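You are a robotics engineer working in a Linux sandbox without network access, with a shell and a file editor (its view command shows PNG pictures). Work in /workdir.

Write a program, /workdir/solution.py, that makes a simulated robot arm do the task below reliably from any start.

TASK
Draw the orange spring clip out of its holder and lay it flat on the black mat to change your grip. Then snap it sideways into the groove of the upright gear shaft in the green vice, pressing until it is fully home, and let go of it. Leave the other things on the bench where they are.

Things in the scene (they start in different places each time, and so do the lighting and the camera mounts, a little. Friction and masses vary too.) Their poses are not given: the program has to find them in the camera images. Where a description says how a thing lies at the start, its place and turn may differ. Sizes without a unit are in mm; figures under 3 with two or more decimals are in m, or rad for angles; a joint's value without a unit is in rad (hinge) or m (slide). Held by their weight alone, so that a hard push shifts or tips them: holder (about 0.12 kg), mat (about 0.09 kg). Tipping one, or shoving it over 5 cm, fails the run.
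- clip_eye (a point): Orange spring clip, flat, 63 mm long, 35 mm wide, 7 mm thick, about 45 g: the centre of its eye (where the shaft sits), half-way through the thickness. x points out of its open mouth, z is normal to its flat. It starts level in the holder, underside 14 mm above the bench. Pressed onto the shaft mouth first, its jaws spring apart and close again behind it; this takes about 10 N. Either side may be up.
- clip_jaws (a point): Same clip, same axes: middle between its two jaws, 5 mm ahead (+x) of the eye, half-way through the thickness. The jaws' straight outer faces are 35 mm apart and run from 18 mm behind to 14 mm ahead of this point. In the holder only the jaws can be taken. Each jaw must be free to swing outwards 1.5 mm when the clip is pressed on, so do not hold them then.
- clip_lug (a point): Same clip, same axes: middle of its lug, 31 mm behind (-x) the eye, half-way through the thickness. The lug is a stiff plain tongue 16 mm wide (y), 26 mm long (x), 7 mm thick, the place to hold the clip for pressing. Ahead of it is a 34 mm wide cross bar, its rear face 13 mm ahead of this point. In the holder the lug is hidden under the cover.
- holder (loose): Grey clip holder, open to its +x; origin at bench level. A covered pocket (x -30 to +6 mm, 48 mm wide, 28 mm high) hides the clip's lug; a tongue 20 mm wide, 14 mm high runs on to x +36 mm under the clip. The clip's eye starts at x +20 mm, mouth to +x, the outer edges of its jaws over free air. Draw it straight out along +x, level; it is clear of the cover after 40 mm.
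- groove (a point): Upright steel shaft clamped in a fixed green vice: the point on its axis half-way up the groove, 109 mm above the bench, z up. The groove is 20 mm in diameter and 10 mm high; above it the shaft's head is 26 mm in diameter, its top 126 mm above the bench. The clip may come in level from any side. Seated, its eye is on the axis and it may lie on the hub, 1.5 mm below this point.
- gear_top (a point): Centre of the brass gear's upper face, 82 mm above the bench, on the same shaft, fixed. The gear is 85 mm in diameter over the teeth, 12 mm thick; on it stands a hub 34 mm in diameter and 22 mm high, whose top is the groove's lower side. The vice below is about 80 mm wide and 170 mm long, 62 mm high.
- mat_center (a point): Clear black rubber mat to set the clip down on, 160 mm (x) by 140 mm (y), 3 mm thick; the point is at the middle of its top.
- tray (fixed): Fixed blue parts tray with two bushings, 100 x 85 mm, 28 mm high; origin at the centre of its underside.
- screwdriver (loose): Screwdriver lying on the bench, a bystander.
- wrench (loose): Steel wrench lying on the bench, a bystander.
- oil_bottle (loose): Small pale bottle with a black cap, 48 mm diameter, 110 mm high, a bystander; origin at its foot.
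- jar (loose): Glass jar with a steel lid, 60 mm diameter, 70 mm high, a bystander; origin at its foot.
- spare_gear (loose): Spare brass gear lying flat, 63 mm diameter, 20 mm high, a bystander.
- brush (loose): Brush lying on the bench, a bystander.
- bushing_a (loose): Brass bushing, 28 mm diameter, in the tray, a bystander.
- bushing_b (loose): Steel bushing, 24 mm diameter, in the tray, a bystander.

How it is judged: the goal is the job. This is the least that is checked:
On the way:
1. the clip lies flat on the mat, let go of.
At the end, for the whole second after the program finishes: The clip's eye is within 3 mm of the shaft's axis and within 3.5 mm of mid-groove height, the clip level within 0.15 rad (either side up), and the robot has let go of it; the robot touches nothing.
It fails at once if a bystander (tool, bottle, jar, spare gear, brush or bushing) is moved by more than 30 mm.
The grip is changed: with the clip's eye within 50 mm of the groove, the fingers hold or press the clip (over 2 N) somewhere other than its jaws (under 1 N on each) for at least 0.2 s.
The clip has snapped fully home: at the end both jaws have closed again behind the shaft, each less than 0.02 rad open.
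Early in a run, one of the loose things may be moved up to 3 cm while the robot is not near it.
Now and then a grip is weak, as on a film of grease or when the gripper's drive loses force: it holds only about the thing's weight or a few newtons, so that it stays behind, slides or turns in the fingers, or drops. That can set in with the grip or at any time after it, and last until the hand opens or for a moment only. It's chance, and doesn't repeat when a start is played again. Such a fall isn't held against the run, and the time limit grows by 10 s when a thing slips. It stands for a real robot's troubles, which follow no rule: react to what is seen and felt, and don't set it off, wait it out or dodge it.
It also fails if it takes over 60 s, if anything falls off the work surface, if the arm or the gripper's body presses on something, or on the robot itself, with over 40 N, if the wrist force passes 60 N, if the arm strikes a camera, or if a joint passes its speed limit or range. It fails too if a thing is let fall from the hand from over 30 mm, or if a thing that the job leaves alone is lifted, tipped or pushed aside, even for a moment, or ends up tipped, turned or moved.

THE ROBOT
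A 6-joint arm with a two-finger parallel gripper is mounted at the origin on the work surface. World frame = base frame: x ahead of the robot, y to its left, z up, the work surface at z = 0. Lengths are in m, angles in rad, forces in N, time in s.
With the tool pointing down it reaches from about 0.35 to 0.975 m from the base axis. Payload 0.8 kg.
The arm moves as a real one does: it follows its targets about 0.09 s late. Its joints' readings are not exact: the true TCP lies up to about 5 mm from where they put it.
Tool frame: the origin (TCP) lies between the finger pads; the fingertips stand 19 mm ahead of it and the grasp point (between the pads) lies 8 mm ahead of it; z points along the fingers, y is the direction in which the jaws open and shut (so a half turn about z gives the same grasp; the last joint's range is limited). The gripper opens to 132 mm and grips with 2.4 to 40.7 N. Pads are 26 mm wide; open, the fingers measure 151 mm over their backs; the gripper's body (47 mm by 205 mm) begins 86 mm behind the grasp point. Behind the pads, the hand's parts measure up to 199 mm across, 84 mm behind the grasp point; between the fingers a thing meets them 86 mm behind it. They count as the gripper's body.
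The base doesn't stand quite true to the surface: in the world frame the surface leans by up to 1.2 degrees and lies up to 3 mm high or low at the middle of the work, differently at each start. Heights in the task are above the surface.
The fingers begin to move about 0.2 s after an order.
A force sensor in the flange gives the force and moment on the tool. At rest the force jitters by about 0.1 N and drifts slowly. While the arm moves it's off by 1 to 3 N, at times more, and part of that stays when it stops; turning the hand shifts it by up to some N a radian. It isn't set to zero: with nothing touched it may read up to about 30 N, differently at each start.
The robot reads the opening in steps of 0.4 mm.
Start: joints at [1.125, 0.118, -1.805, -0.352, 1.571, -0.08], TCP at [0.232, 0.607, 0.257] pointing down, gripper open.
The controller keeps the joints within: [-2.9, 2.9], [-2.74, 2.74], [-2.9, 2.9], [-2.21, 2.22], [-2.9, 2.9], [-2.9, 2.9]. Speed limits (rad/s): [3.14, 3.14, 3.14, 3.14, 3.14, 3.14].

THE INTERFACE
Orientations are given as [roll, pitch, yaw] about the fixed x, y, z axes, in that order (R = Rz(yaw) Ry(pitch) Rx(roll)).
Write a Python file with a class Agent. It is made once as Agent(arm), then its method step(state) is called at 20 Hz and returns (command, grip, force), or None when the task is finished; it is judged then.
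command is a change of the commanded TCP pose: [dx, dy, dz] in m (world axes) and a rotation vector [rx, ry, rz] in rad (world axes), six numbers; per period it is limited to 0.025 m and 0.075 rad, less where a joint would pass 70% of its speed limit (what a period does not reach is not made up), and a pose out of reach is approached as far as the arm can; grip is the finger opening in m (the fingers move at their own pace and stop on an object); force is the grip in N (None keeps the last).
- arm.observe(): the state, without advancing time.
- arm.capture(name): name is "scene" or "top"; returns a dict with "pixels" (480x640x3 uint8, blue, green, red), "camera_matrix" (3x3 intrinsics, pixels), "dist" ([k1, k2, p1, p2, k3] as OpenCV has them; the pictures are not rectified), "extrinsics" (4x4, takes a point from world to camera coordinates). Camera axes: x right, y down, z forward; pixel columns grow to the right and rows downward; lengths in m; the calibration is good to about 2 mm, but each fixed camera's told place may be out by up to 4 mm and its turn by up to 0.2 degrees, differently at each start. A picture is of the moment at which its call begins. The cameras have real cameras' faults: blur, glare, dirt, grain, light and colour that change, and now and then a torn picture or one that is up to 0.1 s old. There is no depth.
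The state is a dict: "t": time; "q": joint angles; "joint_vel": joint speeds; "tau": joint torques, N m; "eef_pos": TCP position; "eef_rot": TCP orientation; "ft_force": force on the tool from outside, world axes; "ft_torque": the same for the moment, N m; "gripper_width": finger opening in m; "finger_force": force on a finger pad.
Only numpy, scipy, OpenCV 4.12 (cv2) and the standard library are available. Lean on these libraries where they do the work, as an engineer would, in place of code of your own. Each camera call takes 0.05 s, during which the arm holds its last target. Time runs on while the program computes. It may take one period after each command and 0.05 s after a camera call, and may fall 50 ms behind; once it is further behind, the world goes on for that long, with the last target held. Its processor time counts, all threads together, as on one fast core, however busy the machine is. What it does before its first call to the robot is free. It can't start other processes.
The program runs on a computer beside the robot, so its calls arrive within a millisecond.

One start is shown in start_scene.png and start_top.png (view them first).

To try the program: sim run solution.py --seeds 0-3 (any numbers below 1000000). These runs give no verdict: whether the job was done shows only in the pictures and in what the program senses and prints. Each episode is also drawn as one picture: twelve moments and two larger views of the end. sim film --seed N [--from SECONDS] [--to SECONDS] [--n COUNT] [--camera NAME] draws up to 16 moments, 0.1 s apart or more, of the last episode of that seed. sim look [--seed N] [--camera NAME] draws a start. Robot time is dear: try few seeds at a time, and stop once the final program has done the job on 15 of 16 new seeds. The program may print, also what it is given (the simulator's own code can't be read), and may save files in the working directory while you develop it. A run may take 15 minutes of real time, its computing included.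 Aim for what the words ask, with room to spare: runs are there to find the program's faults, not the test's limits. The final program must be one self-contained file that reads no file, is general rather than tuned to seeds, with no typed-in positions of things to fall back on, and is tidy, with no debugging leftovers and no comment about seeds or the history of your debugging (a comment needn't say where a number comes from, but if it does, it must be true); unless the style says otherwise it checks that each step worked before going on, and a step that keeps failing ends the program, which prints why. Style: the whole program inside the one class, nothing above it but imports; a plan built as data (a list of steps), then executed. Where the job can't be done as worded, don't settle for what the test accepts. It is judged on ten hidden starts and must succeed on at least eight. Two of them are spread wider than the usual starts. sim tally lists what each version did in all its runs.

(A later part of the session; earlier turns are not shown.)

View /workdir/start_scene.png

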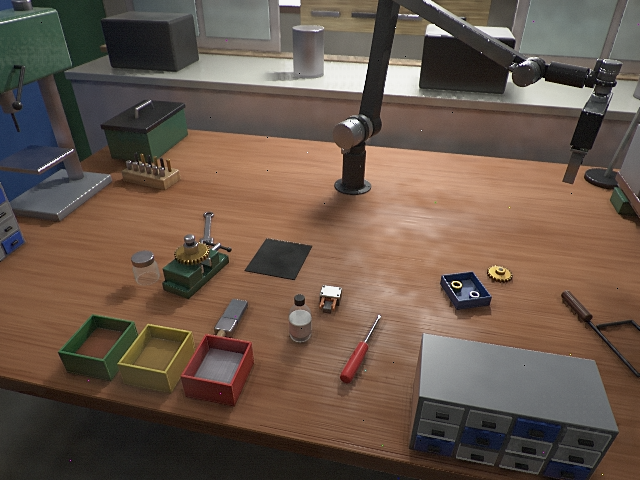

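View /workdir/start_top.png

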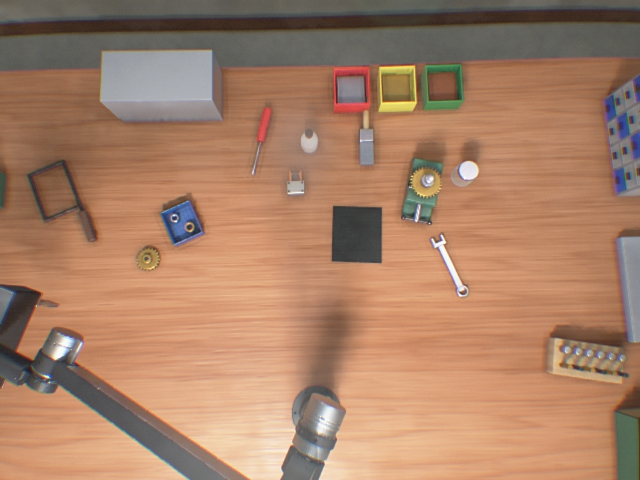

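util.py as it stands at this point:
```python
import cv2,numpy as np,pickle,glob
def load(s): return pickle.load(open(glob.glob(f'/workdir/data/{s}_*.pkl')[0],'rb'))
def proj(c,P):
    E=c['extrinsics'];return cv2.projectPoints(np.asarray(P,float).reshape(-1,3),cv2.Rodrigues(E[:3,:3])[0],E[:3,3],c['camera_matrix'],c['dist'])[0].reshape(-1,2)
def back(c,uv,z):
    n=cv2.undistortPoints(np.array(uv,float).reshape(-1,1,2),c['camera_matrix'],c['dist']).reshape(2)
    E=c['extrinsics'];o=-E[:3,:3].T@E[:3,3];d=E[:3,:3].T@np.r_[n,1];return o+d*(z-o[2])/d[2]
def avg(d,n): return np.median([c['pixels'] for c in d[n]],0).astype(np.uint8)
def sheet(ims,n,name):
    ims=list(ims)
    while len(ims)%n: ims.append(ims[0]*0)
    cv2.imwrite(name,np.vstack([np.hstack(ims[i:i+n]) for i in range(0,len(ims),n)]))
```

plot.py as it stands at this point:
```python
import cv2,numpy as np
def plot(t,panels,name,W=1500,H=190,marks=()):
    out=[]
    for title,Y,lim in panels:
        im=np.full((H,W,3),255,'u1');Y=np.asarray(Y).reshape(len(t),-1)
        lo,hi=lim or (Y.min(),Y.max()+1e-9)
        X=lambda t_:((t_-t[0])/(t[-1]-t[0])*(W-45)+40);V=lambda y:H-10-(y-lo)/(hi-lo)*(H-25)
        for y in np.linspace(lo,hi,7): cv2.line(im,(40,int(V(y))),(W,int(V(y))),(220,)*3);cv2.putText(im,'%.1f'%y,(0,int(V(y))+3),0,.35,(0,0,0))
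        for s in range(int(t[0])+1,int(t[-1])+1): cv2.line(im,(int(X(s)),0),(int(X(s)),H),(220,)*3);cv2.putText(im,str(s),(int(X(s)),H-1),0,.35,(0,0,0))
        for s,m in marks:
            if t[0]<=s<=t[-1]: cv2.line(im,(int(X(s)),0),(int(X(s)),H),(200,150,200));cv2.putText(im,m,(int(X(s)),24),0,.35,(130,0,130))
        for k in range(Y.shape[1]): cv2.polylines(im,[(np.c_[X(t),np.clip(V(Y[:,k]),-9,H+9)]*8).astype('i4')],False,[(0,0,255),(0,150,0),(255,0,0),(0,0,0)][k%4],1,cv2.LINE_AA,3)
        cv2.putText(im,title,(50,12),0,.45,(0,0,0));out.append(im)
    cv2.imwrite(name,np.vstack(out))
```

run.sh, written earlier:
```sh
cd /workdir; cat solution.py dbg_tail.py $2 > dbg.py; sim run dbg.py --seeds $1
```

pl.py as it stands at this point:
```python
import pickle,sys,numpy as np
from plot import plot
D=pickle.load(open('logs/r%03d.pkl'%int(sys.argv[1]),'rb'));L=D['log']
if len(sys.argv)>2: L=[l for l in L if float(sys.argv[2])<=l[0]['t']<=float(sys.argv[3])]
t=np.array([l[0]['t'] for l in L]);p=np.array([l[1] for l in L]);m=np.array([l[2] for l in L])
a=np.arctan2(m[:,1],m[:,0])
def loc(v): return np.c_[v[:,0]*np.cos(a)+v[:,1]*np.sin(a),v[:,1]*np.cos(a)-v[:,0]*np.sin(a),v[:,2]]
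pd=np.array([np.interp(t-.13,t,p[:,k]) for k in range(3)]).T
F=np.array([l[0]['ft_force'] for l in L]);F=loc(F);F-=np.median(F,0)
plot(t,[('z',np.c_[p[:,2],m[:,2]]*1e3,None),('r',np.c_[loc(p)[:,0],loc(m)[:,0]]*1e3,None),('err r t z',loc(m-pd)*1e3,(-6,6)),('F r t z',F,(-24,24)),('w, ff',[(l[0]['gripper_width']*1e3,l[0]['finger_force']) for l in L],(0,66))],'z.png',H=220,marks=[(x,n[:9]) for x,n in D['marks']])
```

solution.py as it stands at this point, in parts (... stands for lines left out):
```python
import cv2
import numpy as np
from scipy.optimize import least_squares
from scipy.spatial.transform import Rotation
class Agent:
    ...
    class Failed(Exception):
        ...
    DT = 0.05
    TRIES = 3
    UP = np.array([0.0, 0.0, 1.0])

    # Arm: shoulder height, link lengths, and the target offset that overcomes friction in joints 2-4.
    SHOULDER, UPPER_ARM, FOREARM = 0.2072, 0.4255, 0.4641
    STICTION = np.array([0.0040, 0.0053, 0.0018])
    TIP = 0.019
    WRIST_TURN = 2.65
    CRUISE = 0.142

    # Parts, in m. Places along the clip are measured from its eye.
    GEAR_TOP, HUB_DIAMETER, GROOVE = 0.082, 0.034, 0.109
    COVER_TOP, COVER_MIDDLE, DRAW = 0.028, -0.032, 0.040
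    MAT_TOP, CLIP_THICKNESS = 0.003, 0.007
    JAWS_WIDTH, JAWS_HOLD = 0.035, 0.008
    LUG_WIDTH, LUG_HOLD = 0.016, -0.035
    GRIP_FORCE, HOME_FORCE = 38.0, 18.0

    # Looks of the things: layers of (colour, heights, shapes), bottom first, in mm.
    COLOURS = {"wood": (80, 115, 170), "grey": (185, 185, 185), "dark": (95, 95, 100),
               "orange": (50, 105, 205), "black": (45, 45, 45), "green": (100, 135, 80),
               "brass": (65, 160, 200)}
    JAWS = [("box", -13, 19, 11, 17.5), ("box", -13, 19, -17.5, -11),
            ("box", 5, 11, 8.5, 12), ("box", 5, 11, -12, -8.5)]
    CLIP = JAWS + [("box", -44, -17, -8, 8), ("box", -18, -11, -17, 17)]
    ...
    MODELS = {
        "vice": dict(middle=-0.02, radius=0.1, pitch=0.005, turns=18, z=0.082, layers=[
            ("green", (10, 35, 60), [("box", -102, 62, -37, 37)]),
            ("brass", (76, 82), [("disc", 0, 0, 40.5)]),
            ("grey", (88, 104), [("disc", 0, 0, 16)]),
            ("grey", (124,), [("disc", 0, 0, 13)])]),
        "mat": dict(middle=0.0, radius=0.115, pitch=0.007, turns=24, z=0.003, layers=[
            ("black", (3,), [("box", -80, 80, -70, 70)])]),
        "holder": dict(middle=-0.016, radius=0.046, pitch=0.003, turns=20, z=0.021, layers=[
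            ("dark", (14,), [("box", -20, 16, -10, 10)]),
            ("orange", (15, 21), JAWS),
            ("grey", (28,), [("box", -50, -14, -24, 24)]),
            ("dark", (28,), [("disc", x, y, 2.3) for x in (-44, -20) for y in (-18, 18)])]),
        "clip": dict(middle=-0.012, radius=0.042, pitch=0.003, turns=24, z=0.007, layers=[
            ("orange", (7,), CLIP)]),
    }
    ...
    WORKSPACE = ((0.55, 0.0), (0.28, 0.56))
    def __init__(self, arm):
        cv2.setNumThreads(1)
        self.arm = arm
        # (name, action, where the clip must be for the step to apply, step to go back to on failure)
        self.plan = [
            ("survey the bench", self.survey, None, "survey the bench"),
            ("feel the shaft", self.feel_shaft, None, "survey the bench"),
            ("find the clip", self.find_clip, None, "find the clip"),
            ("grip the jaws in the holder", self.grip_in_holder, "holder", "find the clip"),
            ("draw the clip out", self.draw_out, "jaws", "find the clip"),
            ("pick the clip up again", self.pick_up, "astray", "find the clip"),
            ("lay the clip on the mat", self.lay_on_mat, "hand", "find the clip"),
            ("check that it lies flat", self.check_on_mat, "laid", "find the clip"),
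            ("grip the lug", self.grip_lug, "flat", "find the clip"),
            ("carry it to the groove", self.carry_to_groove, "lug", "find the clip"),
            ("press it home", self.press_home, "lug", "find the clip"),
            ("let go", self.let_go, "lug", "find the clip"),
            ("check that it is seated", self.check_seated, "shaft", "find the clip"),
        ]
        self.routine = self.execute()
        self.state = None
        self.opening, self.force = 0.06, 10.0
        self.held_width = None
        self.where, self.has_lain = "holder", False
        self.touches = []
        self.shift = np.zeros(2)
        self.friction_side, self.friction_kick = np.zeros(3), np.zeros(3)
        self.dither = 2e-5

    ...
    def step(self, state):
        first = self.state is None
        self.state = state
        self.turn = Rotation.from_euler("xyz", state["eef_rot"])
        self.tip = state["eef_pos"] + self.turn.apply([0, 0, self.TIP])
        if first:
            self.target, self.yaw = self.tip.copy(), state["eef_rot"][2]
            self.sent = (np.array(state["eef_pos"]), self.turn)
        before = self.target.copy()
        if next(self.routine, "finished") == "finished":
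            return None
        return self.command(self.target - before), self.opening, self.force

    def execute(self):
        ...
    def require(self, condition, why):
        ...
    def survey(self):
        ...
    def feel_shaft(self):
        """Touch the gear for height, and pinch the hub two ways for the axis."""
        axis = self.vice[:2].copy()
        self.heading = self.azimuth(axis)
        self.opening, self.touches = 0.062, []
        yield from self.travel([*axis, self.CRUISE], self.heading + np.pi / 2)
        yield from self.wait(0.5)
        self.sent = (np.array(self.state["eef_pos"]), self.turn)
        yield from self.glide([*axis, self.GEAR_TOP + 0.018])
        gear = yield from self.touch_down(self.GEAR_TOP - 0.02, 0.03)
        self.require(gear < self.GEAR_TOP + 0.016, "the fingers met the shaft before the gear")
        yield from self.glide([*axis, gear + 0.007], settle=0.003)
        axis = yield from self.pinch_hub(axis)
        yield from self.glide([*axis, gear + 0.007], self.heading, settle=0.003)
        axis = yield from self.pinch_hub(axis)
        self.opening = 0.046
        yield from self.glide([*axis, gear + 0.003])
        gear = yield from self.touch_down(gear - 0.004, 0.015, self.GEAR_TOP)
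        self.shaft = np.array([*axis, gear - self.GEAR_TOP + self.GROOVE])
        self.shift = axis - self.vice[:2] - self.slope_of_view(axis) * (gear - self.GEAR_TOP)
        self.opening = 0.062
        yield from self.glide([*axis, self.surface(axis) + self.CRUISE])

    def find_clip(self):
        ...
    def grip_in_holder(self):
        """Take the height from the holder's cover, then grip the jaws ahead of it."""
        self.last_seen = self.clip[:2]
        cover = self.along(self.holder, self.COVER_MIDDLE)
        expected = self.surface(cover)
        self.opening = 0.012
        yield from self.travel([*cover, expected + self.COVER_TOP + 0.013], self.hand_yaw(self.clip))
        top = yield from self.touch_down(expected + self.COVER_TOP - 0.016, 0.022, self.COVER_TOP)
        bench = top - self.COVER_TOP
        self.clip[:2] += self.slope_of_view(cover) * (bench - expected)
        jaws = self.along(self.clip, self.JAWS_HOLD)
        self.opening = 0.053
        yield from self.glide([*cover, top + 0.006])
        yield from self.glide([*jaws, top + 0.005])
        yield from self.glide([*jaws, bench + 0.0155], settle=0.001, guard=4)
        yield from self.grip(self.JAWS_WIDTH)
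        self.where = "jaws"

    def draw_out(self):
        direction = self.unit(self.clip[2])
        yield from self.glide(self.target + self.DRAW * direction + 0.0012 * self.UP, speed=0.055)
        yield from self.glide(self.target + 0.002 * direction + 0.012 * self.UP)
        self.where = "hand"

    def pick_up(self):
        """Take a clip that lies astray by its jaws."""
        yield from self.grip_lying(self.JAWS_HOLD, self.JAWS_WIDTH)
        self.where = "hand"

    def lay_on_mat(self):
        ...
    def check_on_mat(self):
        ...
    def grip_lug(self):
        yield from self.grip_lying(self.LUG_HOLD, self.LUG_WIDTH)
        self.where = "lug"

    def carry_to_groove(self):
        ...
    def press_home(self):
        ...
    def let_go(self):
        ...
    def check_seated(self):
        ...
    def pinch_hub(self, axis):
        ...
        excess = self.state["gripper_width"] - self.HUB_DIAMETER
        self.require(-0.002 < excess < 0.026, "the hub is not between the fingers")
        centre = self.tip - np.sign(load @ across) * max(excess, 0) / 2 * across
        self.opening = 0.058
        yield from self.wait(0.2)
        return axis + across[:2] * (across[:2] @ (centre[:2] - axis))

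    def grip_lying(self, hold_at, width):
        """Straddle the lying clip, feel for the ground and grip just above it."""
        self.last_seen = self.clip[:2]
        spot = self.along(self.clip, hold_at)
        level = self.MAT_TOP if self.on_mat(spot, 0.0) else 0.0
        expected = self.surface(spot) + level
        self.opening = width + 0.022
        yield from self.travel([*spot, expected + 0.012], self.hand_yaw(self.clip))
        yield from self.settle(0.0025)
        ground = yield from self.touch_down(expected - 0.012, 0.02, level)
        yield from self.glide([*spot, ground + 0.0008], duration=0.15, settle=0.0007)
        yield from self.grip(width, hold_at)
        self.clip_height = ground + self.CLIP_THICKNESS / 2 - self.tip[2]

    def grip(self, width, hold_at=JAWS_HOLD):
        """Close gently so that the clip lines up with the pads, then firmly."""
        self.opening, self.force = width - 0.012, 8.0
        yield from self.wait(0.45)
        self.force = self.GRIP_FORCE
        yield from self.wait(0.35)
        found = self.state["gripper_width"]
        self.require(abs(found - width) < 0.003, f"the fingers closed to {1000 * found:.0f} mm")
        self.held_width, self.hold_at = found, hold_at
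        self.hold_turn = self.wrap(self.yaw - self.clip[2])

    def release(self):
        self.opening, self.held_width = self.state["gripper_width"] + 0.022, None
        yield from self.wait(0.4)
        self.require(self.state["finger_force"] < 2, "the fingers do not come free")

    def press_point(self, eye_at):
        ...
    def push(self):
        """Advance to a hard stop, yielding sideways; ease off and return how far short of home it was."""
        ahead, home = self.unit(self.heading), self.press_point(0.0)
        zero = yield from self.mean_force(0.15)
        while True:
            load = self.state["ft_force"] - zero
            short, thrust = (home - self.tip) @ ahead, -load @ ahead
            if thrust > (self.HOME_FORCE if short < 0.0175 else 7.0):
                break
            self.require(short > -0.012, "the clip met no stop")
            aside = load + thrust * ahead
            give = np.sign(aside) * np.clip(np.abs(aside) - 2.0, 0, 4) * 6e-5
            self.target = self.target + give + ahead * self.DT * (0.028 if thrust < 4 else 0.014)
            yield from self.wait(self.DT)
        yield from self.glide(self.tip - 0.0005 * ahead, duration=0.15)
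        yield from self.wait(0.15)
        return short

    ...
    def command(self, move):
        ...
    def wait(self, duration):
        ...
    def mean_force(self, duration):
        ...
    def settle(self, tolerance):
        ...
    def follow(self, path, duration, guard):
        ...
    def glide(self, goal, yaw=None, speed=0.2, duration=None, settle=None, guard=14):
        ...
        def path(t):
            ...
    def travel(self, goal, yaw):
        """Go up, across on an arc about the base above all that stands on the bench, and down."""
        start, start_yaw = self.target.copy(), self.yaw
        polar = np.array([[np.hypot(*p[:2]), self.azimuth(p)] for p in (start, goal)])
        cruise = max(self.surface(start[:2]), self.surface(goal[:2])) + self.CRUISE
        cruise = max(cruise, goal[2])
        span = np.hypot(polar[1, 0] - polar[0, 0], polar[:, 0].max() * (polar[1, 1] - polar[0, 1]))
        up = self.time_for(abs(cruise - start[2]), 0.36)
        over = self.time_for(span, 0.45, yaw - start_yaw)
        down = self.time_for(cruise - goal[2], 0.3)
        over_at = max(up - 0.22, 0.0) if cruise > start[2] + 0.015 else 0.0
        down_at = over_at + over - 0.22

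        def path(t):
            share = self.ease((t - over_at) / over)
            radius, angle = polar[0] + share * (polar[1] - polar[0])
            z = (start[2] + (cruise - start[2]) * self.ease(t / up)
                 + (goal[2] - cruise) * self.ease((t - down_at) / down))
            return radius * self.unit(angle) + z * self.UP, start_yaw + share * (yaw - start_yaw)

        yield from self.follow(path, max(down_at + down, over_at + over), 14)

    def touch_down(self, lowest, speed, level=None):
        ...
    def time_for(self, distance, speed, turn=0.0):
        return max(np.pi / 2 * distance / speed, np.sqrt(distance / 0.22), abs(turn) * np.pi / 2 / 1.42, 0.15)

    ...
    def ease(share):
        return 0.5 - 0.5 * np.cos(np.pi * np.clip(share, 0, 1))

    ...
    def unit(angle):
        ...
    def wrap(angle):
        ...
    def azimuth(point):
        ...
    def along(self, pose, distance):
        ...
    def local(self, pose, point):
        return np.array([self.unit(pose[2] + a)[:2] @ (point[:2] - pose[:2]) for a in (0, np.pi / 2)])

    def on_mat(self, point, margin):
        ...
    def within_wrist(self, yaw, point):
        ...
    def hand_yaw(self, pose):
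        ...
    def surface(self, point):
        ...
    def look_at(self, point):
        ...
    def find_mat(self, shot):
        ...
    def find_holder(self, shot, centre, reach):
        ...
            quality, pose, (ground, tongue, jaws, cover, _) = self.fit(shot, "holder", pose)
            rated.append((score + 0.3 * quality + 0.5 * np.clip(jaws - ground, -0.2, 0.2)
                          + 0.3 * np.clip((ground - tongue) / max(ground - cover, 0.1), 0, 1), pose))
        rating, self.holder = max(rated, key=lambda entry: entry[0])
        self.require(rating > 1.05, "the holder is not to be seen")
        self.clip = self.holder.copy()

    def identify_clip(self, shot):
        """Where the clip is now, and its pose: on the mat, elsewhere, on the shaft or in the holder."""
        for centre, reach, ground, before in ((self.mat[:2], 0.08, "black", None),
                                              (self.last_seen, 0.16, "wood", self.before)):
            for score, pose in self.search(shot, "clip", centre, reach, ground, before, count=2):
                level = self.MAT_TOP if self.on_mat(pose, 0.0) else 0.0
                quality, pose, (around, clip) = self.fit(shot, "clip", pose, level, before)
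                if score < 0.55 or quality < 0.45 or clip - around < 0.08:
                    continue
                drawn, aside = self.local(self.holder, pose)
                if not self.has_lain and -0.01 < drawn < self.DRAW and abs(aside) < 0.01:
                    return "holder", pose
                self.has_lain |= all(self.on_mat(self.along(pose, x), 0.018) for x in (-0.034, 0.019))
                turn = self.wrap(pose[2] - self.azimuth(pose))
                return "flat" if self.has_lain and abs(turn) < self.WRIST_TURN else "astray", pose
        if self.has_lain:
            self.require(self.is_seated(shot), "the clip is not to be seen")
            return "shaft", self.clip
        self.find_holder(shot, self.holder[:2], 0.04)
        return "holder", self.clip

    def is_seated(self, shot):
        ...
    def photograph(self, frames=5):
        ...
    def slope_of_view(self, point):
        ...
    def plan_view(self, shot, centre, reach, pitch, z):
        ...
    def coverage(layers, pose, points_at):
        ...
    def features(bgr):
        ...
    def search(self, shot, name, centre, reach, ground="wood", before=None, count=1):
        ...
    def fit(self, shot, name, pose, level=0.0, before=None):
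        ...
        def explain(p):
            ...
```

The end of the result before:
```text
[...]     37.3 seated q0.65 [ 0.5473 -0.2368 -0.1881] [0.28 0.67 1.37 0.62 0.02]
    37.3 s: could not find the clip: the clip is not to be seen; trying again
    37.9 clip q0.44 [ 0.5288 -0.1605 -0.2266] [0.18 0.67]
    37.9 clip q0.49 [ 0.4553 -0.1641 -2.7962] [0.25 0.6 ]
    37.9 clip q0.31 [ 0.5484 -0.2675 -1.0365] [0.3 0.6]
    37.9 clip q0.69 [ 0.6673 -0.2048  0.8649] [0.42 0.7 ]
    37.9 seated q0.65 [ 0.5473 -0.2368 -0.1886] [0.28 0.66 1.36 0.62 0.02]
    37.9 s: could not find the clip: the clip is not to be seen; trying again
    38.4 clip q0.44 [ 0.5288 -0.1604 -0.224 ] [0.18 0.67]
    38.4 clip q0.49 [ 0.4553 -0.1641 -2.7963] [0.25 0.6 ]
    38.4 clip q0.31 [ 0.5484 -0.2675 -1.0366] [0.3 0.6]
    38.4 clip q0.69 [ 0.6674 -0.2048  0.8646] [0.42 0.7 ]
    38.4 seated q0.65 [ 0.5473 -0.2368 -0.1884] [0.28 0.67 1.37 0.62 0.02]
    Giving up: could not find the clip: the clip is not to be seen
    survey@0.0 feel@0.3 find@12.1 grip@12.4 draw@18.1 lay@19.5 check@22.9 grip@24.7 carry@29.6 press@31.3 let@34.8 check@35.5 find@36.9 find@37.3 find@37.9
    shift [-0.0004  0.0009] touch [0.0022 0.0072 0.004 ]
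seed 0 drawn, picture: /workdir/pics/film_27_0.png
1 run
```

```bash
cd /workdir; python3 pl.py 0 0 23; mv z.png z0.png; python3 pl.py 0 26 37; cat > shots.py <<'E'
import pickle,sys,numpy as np,cv2
from util import proj,sheet
o=[]
for n in sys.argv[1:]:
    D=pickle.load(open('logs/r%03d.pkl'%int(n),'rb'));V=D['vars']
    for t,sh,_,_ in D['shots'][2:6]:
        for P in ([*V['mat'][:2],0],V['shaft']):
            x,y=proj(sh,P)[0].astype(int);im=cv2.resize(sh['pixels'][y-35:y+35,x-35:x+35],(350,350),interpolation=cv2.INTER_CUBIC).clip(0,255).astype('u1')
            cv2.putText(im,'%s %.1f'%(n,t),(0,14),0,.5,(255,255,255));o.append(im)
sheet(o,4,'z1.png')
E
python3 shots.py 0
```

View /workdir/z0.png

View /workdir/z.png

View /workdir/z1.png

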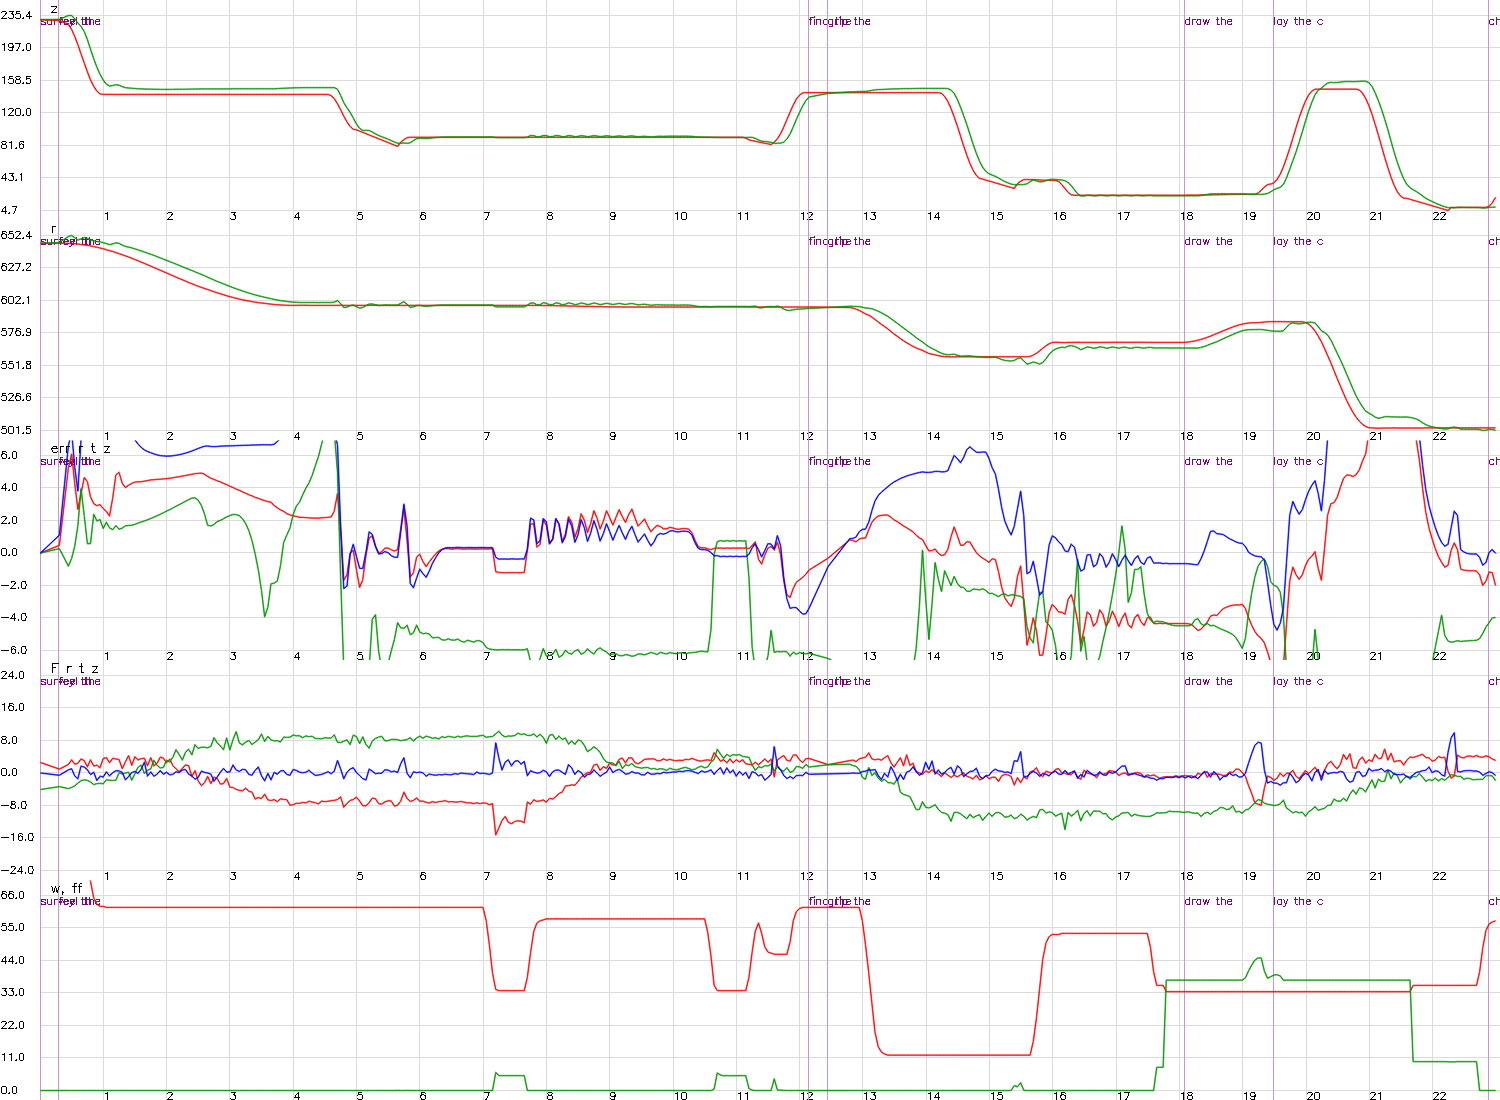

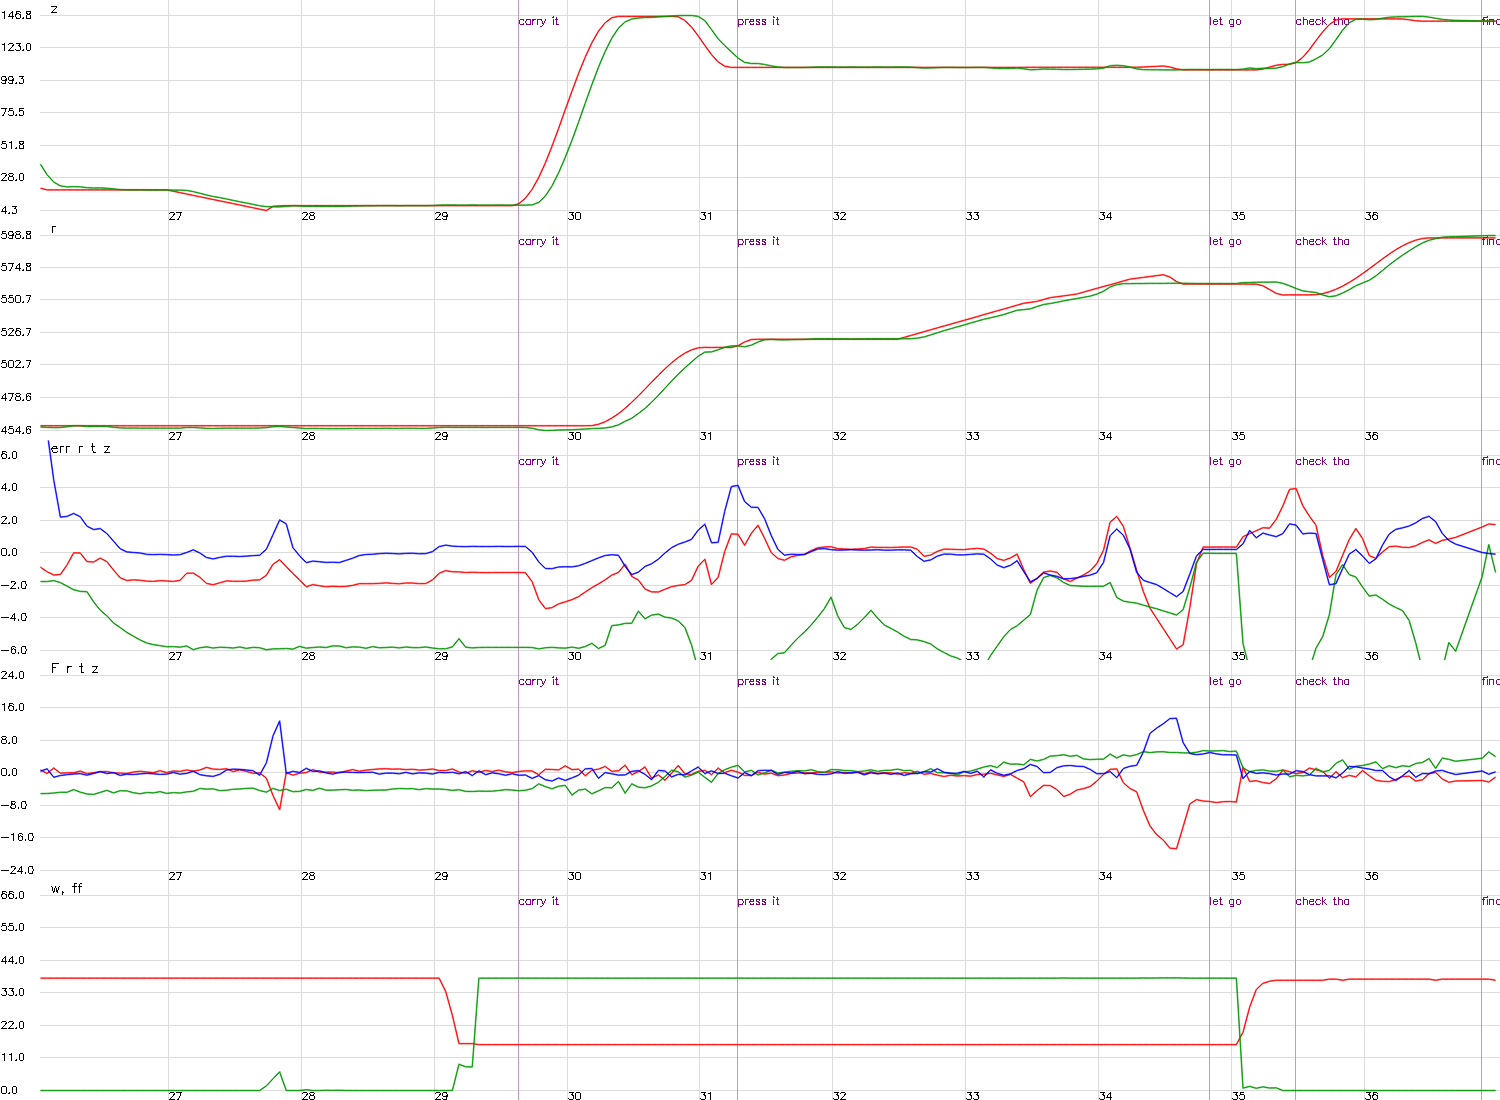

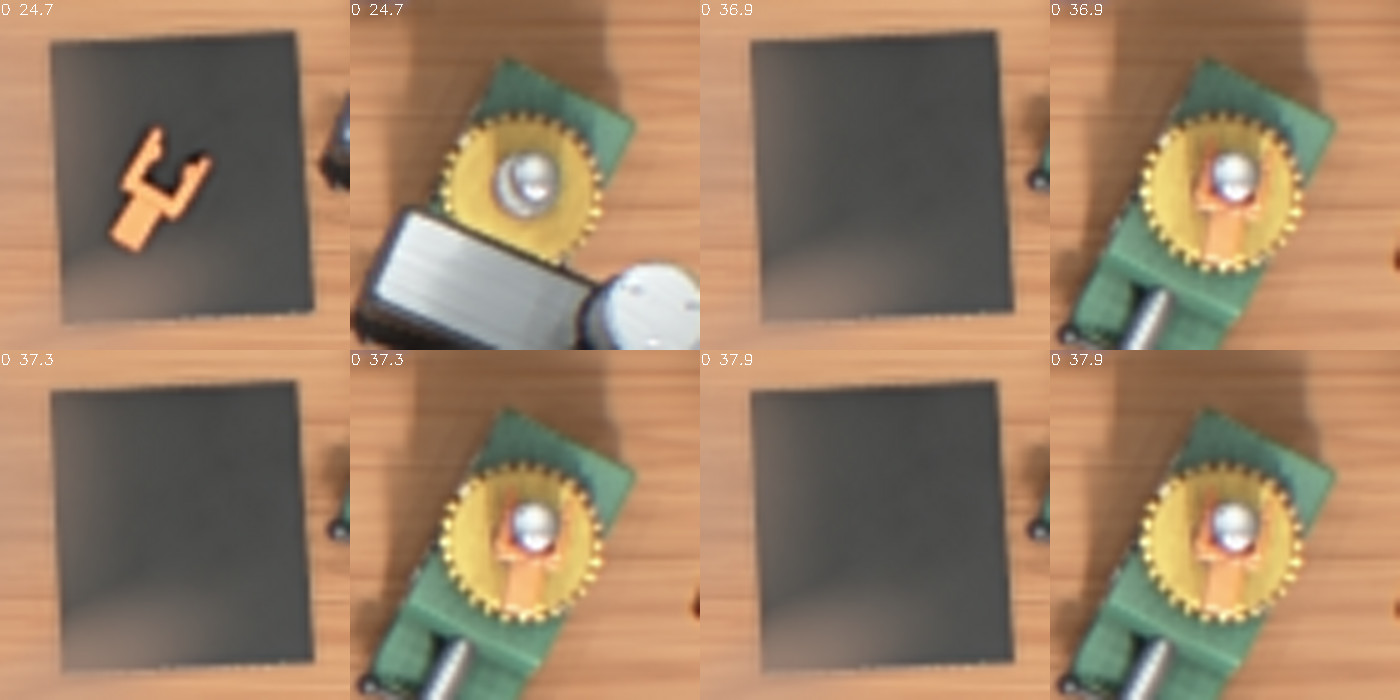

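```bash
cd /workdir; cat > pj.py <<'E'
import pickle,sys,numpy as np
from plot import plot
from scipy.spatial.transform import Rotation as Rot
D=pickle.load(open('logs/r%03d.pkl'%int(sys.argv[1]),'rb'));L=D['log']
L=[l for l in L if float(sys.argv[2])<=l[0]['t']<=float(sys.argv[3])]
t=np.array([l[0]['t'] for l in L]);q=np.array([l[0]['q'] for l in L]);tau=np.array([l[0]['tau'] for l in L]);p=np.array([l[1] for l in L]);yaw=np.array([l[3] for l in L])
r=np.hypot(p[:,0],p[:,1]);az=np.arctan2(p[:,1],p[:,0])
off=np.sin(np.arctan2(-.2391,.5487)+.4976)*np.hypot(.2391,.5487)
q1=az-np.arcsin(off/r);q1=np.interp(t-.13,t,q1)
plot(t,[('q1 ref',q1,None),('e1 e5 eyaw',np.c_[q[:,0]-q1,q[:,4]-np.pi/2,[l[0]['eef_rot'][2] for l in L]-np.interp(t-.13,t,yaw)]*1e3,(-30,30)),('tau1 5x10',np.c_[tau[:,0],tau[:,4]*10],(-3,3)),('pitch',(q[:,1]-q[:,2]+q[:,3]-np.pi/2)*1e3,(-30,30))],'z.png',H=260,marks=[(x,n[:9]) for x,n in D['marks']])
E
python3 pj.py 0 3 37
```

View /workdir/z.png

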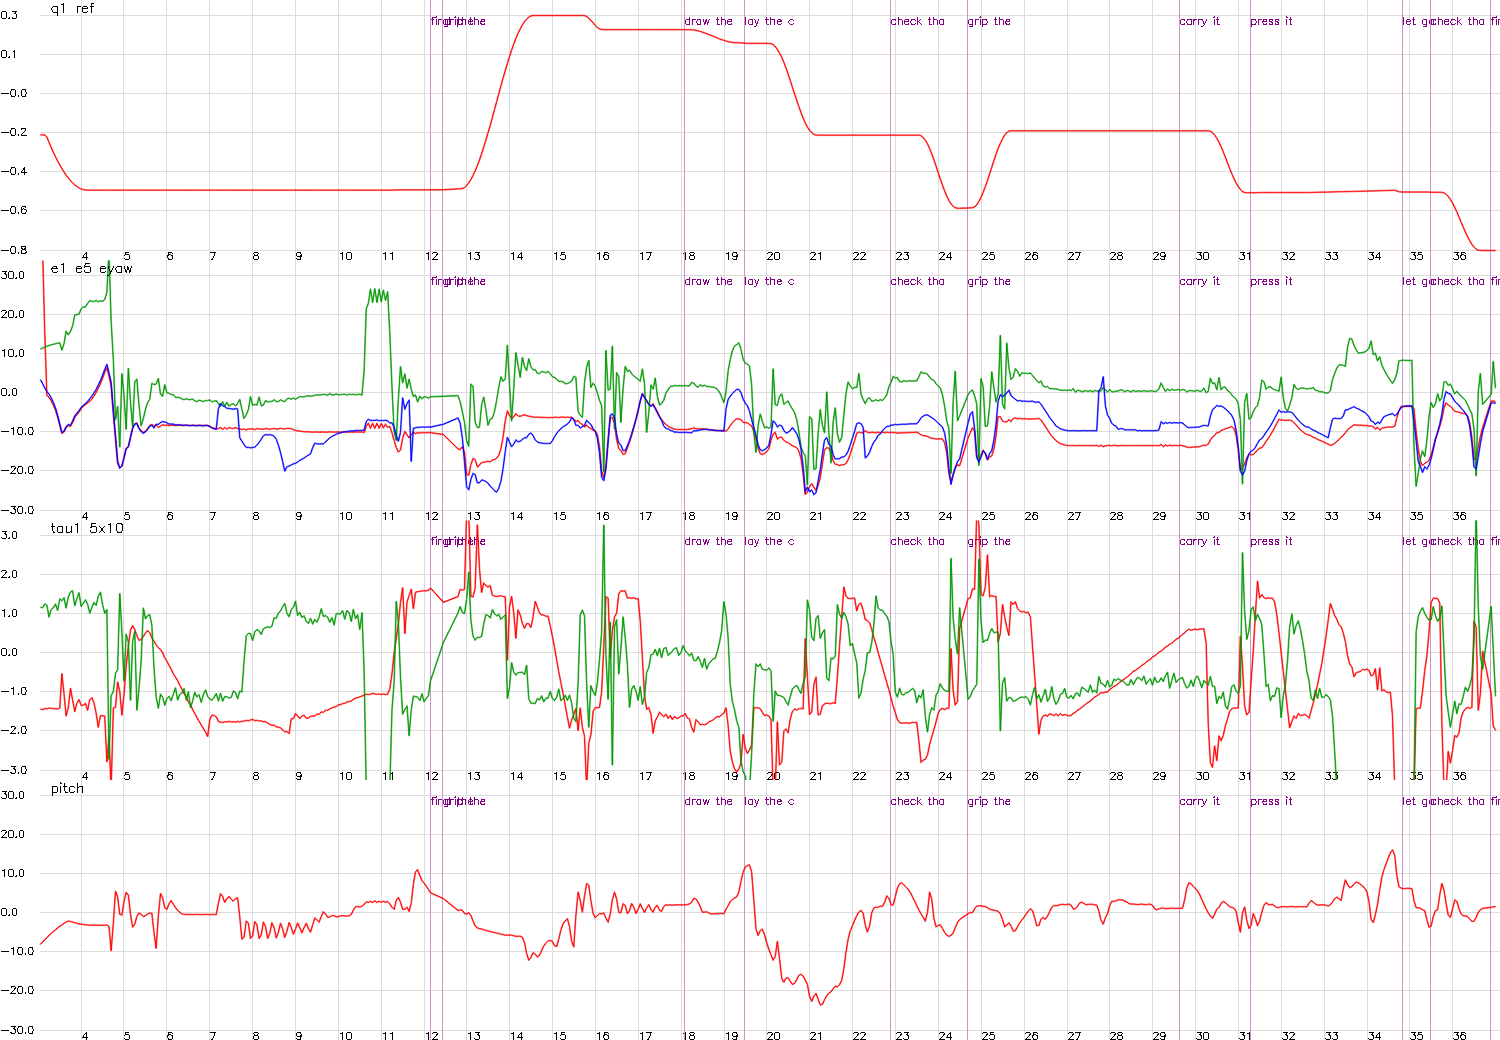

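```bash
cd /workdir; cat > ed.py <<'E'
def rep(*pairs):
    s=open('/workdir/solution.py').read()
    for a,b in zip(pairs[::2],pairs[1::2]):
        assert s.count(a)==1,(s.count(a),a)
        s=s.replace(a,b)
    open('/workdir/solution.py','w').write(s)
E
cat > e.py <<'E'
from ed import rep
rep('''        first = self.state is None
''','',
'''        if first:
            self.target, self.yaw = self.tip.copy(), state["eef_rot"][2]
            self.sent = (np.array(state["eef_pos"]), self.turn)
''','',
'''        self.state = None
''','''        self.target, self.yaw = self.HOME - self.TIP * self.UP, self.HOME_YAW
        self.sent = (self.HOME, Rotation.from_euler("xyz", [np.pi, 0, self.yaw]))
''',
'''        self.turn = Rotation.from_euler("xyz", state["eef_rot"])
        self.tip = state["eef_pos"] + self.turn.apply([0, 0, self.TIP])
''','''        self.tip = state["eef_pos"] + Rotation.from_euler("xyz", state["eef_rot"]).apply([0, 0, self.TIP])
''',
'''    TIP = 0.019
''','''    # The pose it is commanded to at the start; what it reads then includes its sag.
    HOME, HOME_YAW = np.array([0.2324, 0.6069, 0.2573]), 1.205
    TIP = 0.019
''',
'''        yield from self.travel([*axis, self.CRUISE], self.heading + np.pi / 2)
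        yield from self.wait(0.5)
        self.sent = (np.array(self.state["eef_pos"]), self.turn)
        yield from self.glide([*axis, self.GEAR_TOP + 0.018])
''','''        yield from self.travel([*axis, self.CRUISE], self.heading + np.pi / 2)
        yield from self.glide([*axis, self.GEAR_TOP + 0.018])
''',
'''        return max(np.pi / 2 * distance / speed, np.sqrt(distance / 0.22), abs(turn) * np.pi / 2 / 1.42, 0.15)''',
'''        return max(1.875 * distance / speed, np.sqrt(distance / 0.18), 1.875 * abs(turn) / 1.45, 0.15)''',
'''        return 0.5 - 0.5 * np.cos(np.pi * np.clip(share, 0, 1))''',
'''        """Minimum jerk: an abrupt stop would leave the base joint rattling in its backlash."""
        u = np.clip(share, 0, 1)
        return u ** 3 * (10 - 15 * u + 6 * u * u)''',
'start[2]), 0.36)','start[2]), 0.38)','span, 0.45,','span, 0.47,','goal[2], 0.3)','goal[2], 0.33)',
'max(up - 0.22, 0.0)','max(up - 0.3, 0.0)','over - 0.22','over - 0.3',
'''        yield from self.glide([*jaws, top + 0.005])
''','''        yield from self.glide([*jaws, top + 0.005], duration=0.75)
''',
'''        direction = self.unit(self.clip[2])
        yield from self.glide(self.target + self.DRAW * direction + 0.0012 * self.UP, speed=0.055)
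        yield from self.glide(self.target + 0.002 * direction + 0.012 * self.UP)
''','''        length = np.clip(self.room_ahead() - 0.027, self.LEAST_DRAW, self.DRAW)
        yield from self.glide(self.target + length * self.unit(self.clip[2]) + 0.0012 * self.UP, speed=0.065)
        yield from self.wait(0.1)
''',
'''COVER_TOP, COVER_MIDDLE, DRAW = 0.028, -0.032, 0.040''','''COVER_TOP, COVER_MIDDLE, DRAW, LEAST_DRAW = 0.028, -0.032, 0.040, 0.034''',
'''    def identify_clip(''','''    def room_ahead(self):
        """How far ahead of the holder's eye the blue tray stands in the way of clip and fingers."""
        view, grid = self.plan_view(self.before, self.holder[:2], 0.09, 0.002, self.surface(self.holder[:2]) + 0.028)
        blue = cv2.medianBlur((view[..., 0] > 1.25 * view[..., 2] + 8).astype(np.uint8), 3) > 0
        ahead, aside = self.local(self.holder, grid[blue])
        return ahead[(ahead > 0.03) & (np.abs(aside) < 0.034)].min(initial=np.inf)

    def identify_clip(''',
'''self.unit(pose[2] + a)[:2] @ (point[:2] - pose[:2]) for''','''(point[..., :2] - pose[:2]) @ self.unit(pose[2] + a)[:2] for''',
'''    GRIP_FORCE, HOME_FORCE = 38.0, 18.0
''','''    JAWS_FORCE, LUG_FORCE = 22.0, 38.0
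''',
'''        yield from self.grip(self.JAWS_WIDTH)''','''        yield from self.grip(self.JAWS_HOLD, self.JAWS_WIDTH, self.JAWS_FORCE)''',
'self.grip_lying(self.JAWS_HOLD, self.JAWS_WIDTH)','self.grip_lying(self.JAWS_HOLD, self.JAWS_WIDTH, self.JAWS_FORCE)',
'self.grip_lying(self.LUG_HOLD, self.LUG_WIDTH)','self.grip_lying(self.LUG_HOLD, self.LUG_WIDTH, self.LUG_FORCE)',
'def grip_lying(self, hold_at, width)','def grip_lying(self, hold_at, width, force)',
'self.grip(width, hold_at)','self.grip(hold_at, width, force)',
'def grip(self, width, hold_at=JAWS_HOLD)','def grip(self, hold_at, width, force)',
'self.force = self.GRIP_FORCE','self.force = force',
'''            if thrust > (self.HOME_FORCE if short < 0.0175 else 7.0):''','''            if thrust > (7.0 if short > 0.0175 else 24.0 if short > 0.004 else 14.0):''',
'''        yield from self.glide(self.tip - 0.0005 * ahead, duration=0.15)
        yield from self.wait(0.15)
''','''        yield from self.glide(self.tip - 0.0005 * ahead, duration=0.1)
        for _ in range(7):
            yield from self.wait(self.DT)
            self.target = self.tip + np.clip(self.state["ft_force"] - zero, -8, 8) * 1.5e-4
''',
'self.state["gripper_width"] + 0.022, None','self.state["gripper_width"] + 0.03, None',
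)
E
python3 e.py; bash run.sh 0-3
```

```text
seed 0: ran (27.16 s, 1.21 s of it while the program computed)
  peaks (forces smoothed over 0.04 s; joint_speed as a share of its limit): {'wrist_N': 7.69, 'joint_speed': 0.48}
  printed:
    /workdir/logs/r001.pkl
    23.7 clip q0.39 [ 0.488  -0.0594  2.0661] [0.07 0.38]
    23.7 clip q0.57 [ 0.4454 -0.1724 -2.5153] [0.26 0.62]
    23.7 clip q0.35 [ 0.4564 -0.2205 -0.6367] [0.03 0.49]
    23.7 clip q0.41 [ 0.3375 -0.2205 -0.5441] [-0.07  0.38]
    23.7 s: could not check that it lies flat: the holder is not to be seen; trying again
    24.4 clip q0.39 [ 0.488  -0.0594  2.0661] [0.07 0.38]
    24.4 clip q0.57 [ 0.4453 -0.1727 -2.506 ] [0.26 0.62]
    24.4 clip q0.34 [ 0.4566 -0.2204 -0.6306] [0.03 0.48]
    24.4 clip q0.40 [ 0.3373 -0.2204 -0.5446] [-0.07  0.38]
    24.4 s: could not find the clip: the holder is not to be seen; trying again
    25.0 clip q0.39 [ 0.4878 -0.0593  2.0691] [0.07 0.37]
    25.0 clip q0.57 [ 0.4452 -0.1725 -2.5183] [0.26 0.62]
    25.0 clip q0.35 [ 0.4561 -0.2207 -0.649 ] [0.03 0.48]
    25.0 clip q0.40 [ 0.3372 -0.2209 -0.5457] [-0.07  0.37]
    25.0 s: could not find the clip: the holder is not to be seen; trying again
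    25.6 clip q0.39 [ 0.488  -0.0592  2.0645] [0.07 0.37]
    25.6 clip q0.57 [ 0.4451 -0.1725 -2.518 ] [0.26 0.62]
    25.6 clip q0.35 [ 0.456  -0.2206 -0.6489] [0.03 0.49]
    25.6 clip q0.39 [ 0.3372 -0.221  -0.5473] [-0.07  0.37]
    Giving up: could not find the clip: the holder is not to be seen
    survey@0.0 feel@0.3 find@11.2 grip@11.5 draw@17.6 lay@18.8 check@21.9 find@23.7 find@24.4 find@25.0
    shift [-0.0005  0.0007] touch [0.0022 0.0073]
seed 1: ran (8.46 s, 0.31 s of it while the program computed)
  peaks (forces smoothed over 0.04 s; joint_speed as a share of its limit): {'wrist_N': 15.74, 'joint_speed': 0.23}
  printed:
    /workdir/logs/r002.pkl
    6.1 s: could not feel the shaft: the hand met something unexpected; trying again
    6.4 s: could not survey the bench: the vice is not to be seen; trying again
    6.7 s: could not survey the bench: the vice is not to be seen; trying again
    Giving up: could not survey the bench: the vice is not to be seen
    survey@0.0 feel@0.3 survey@6.1 survey@6.4 survey@6.7
    shift [0. 0.] touch []
seed 2: ran (37.32 s, 0.77 s of it while the program computed)
  peaks (forces smoothed over 0.04 s; joint_speed as a share of its limit): {'wrist_N': 18.46, 'joint_speed': 0.47}
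  printed:
    /workdir/logs/r004.pkl
    23.8 clip q0.92 [ 0.5079 -0.0057 -0.422 ] [0.17 0.9 ]
    32.2 short -0.8 rise 0.0 clip_h 2.8
    34.3 seated q0.71 [ 0.5727 -0.2492 -0.2439] [0.39 0.78 1.41 0.8  0.06]
    34.3 s: could not check that it is seated: the clip is not seen on the shaft; trying again
    34.8 clip q0.52 [0.55   0.0834 0.1196] [0.48 0.7 ]
    34.8 clip q0.66 [0.5076 0.0875 2.8046] [0.48 0.68]
    34.8 clip q0.45 [ 0.5567 -0.2862  2.6118] [0.39 0.78]
    34.8 clip q0.52 [ 0.7057 -0.2205  0.854 ] [0.35 0.87]
    34.8 seated q0.70 [ 0.5726 -0.2492 -0.2569] [0.4  0.78 1.36 0.78 0.06]
    34.8 s: could not find the clip: the clip is not to be seen; trying again
    35.3 clip q0.53 [0.5437 0.0843 0.1346] [0.47 0.7 ]
    35.3 clip q0.50 [0.5422 0.0848 2.8106] [0.53 0.7 ]
    35.3 clip q0.44 [ 0.5567 -0.2862  2.6131] [0.39 0.78]
    35.3 clip q0.55 [ 0.6935 -0.2479 -1.7303] [0.36 0.83]
    35.3 seated q0.71 [ 0.5725 -0.2493 -0.2577] [0.39 0.78 1.49 0.8  0.06]
    35.3 s: could not find the clip: the clip is not to be seen; trying again
    35.9 clip q0.51 [0.5246 0.0861 2.8147] [0.48 0.69]
    35.9 clip q0.50 [0.5452 0.0845 2.8086] [0.53 0.69]
    35.9 clip q0.32 [ 0.5739 -0.2814 -1.0759] [0.32 0.72]
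    35.9 clip q0.51 [ 0.7059 -0.2175  0.8374] [0.32 0.83]
    35.9 seated q0.71 [ 0.5726 -0.2493 -0.2609] [0.39 0.78 1.31 0.8  0.06]
    Giving up: could not find the clip: the clip is not to be seen
    survey@0.0 feel@0.3 find@10.9 grip@11.2 draw@17.2 lay@18.5 check@21.9 grip@23.8 carry@27.4 press@29.4 let@32.2 check@32.9 find@34.3 find@34.8 find@35.3
    shift [-0.0028  0.0014] touch [-0.0013  0.0045  0.0015]
seed 3: ran (40.21 s, 0.41 s of it while the program computed)
  peaks (forces smoothed over 0.04 s; joint_speed as a share of its limit): {'wrist_N': 12.45, 'joint_speed': 0.47}
  printed:
    /workdir/logs/r003.pkl
    26.5 clip q0.68 [ 0.4903  0.0792 -0.5836] [0.09 0.76]
    27.8 s: could not grip the lug: the hand met something unexpected; trying again
    29.5 clip q0.67 [ 0.4986  0.0835 -0.587 ] [0.09 0.78]
    34.1 s: could not grip the lug: the fingers closed to 4 mm; trying again
    35.9 clip q0.69 [ 0.503   0.096  -0.2059] [0.08 0.88]
    Giving up: could not grip the lug: the fingers closed to 4 mm
    survey@0.0 feel@0.3 find@11.9 grip@12.2 draw@19.7 lay@21.0 check@24.6 grip@26.5 find@27.8 grip@29.5 find@34.1 grip@35.9
    shift [0.0023 0.0045] touch [-0.0001  0.0032  0.0238  0.0271]
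seed 0 drawn, picture: /workdir/pics/film_31_0.png
seed 1 drawn, picture: /workdir/pics/film_31_1.png
seed 2 drawn, picture: /workdir/pics/film_31_2.png
seed 3 drawn, picture: /workdir/pics/film_31_3.png
4 run
```

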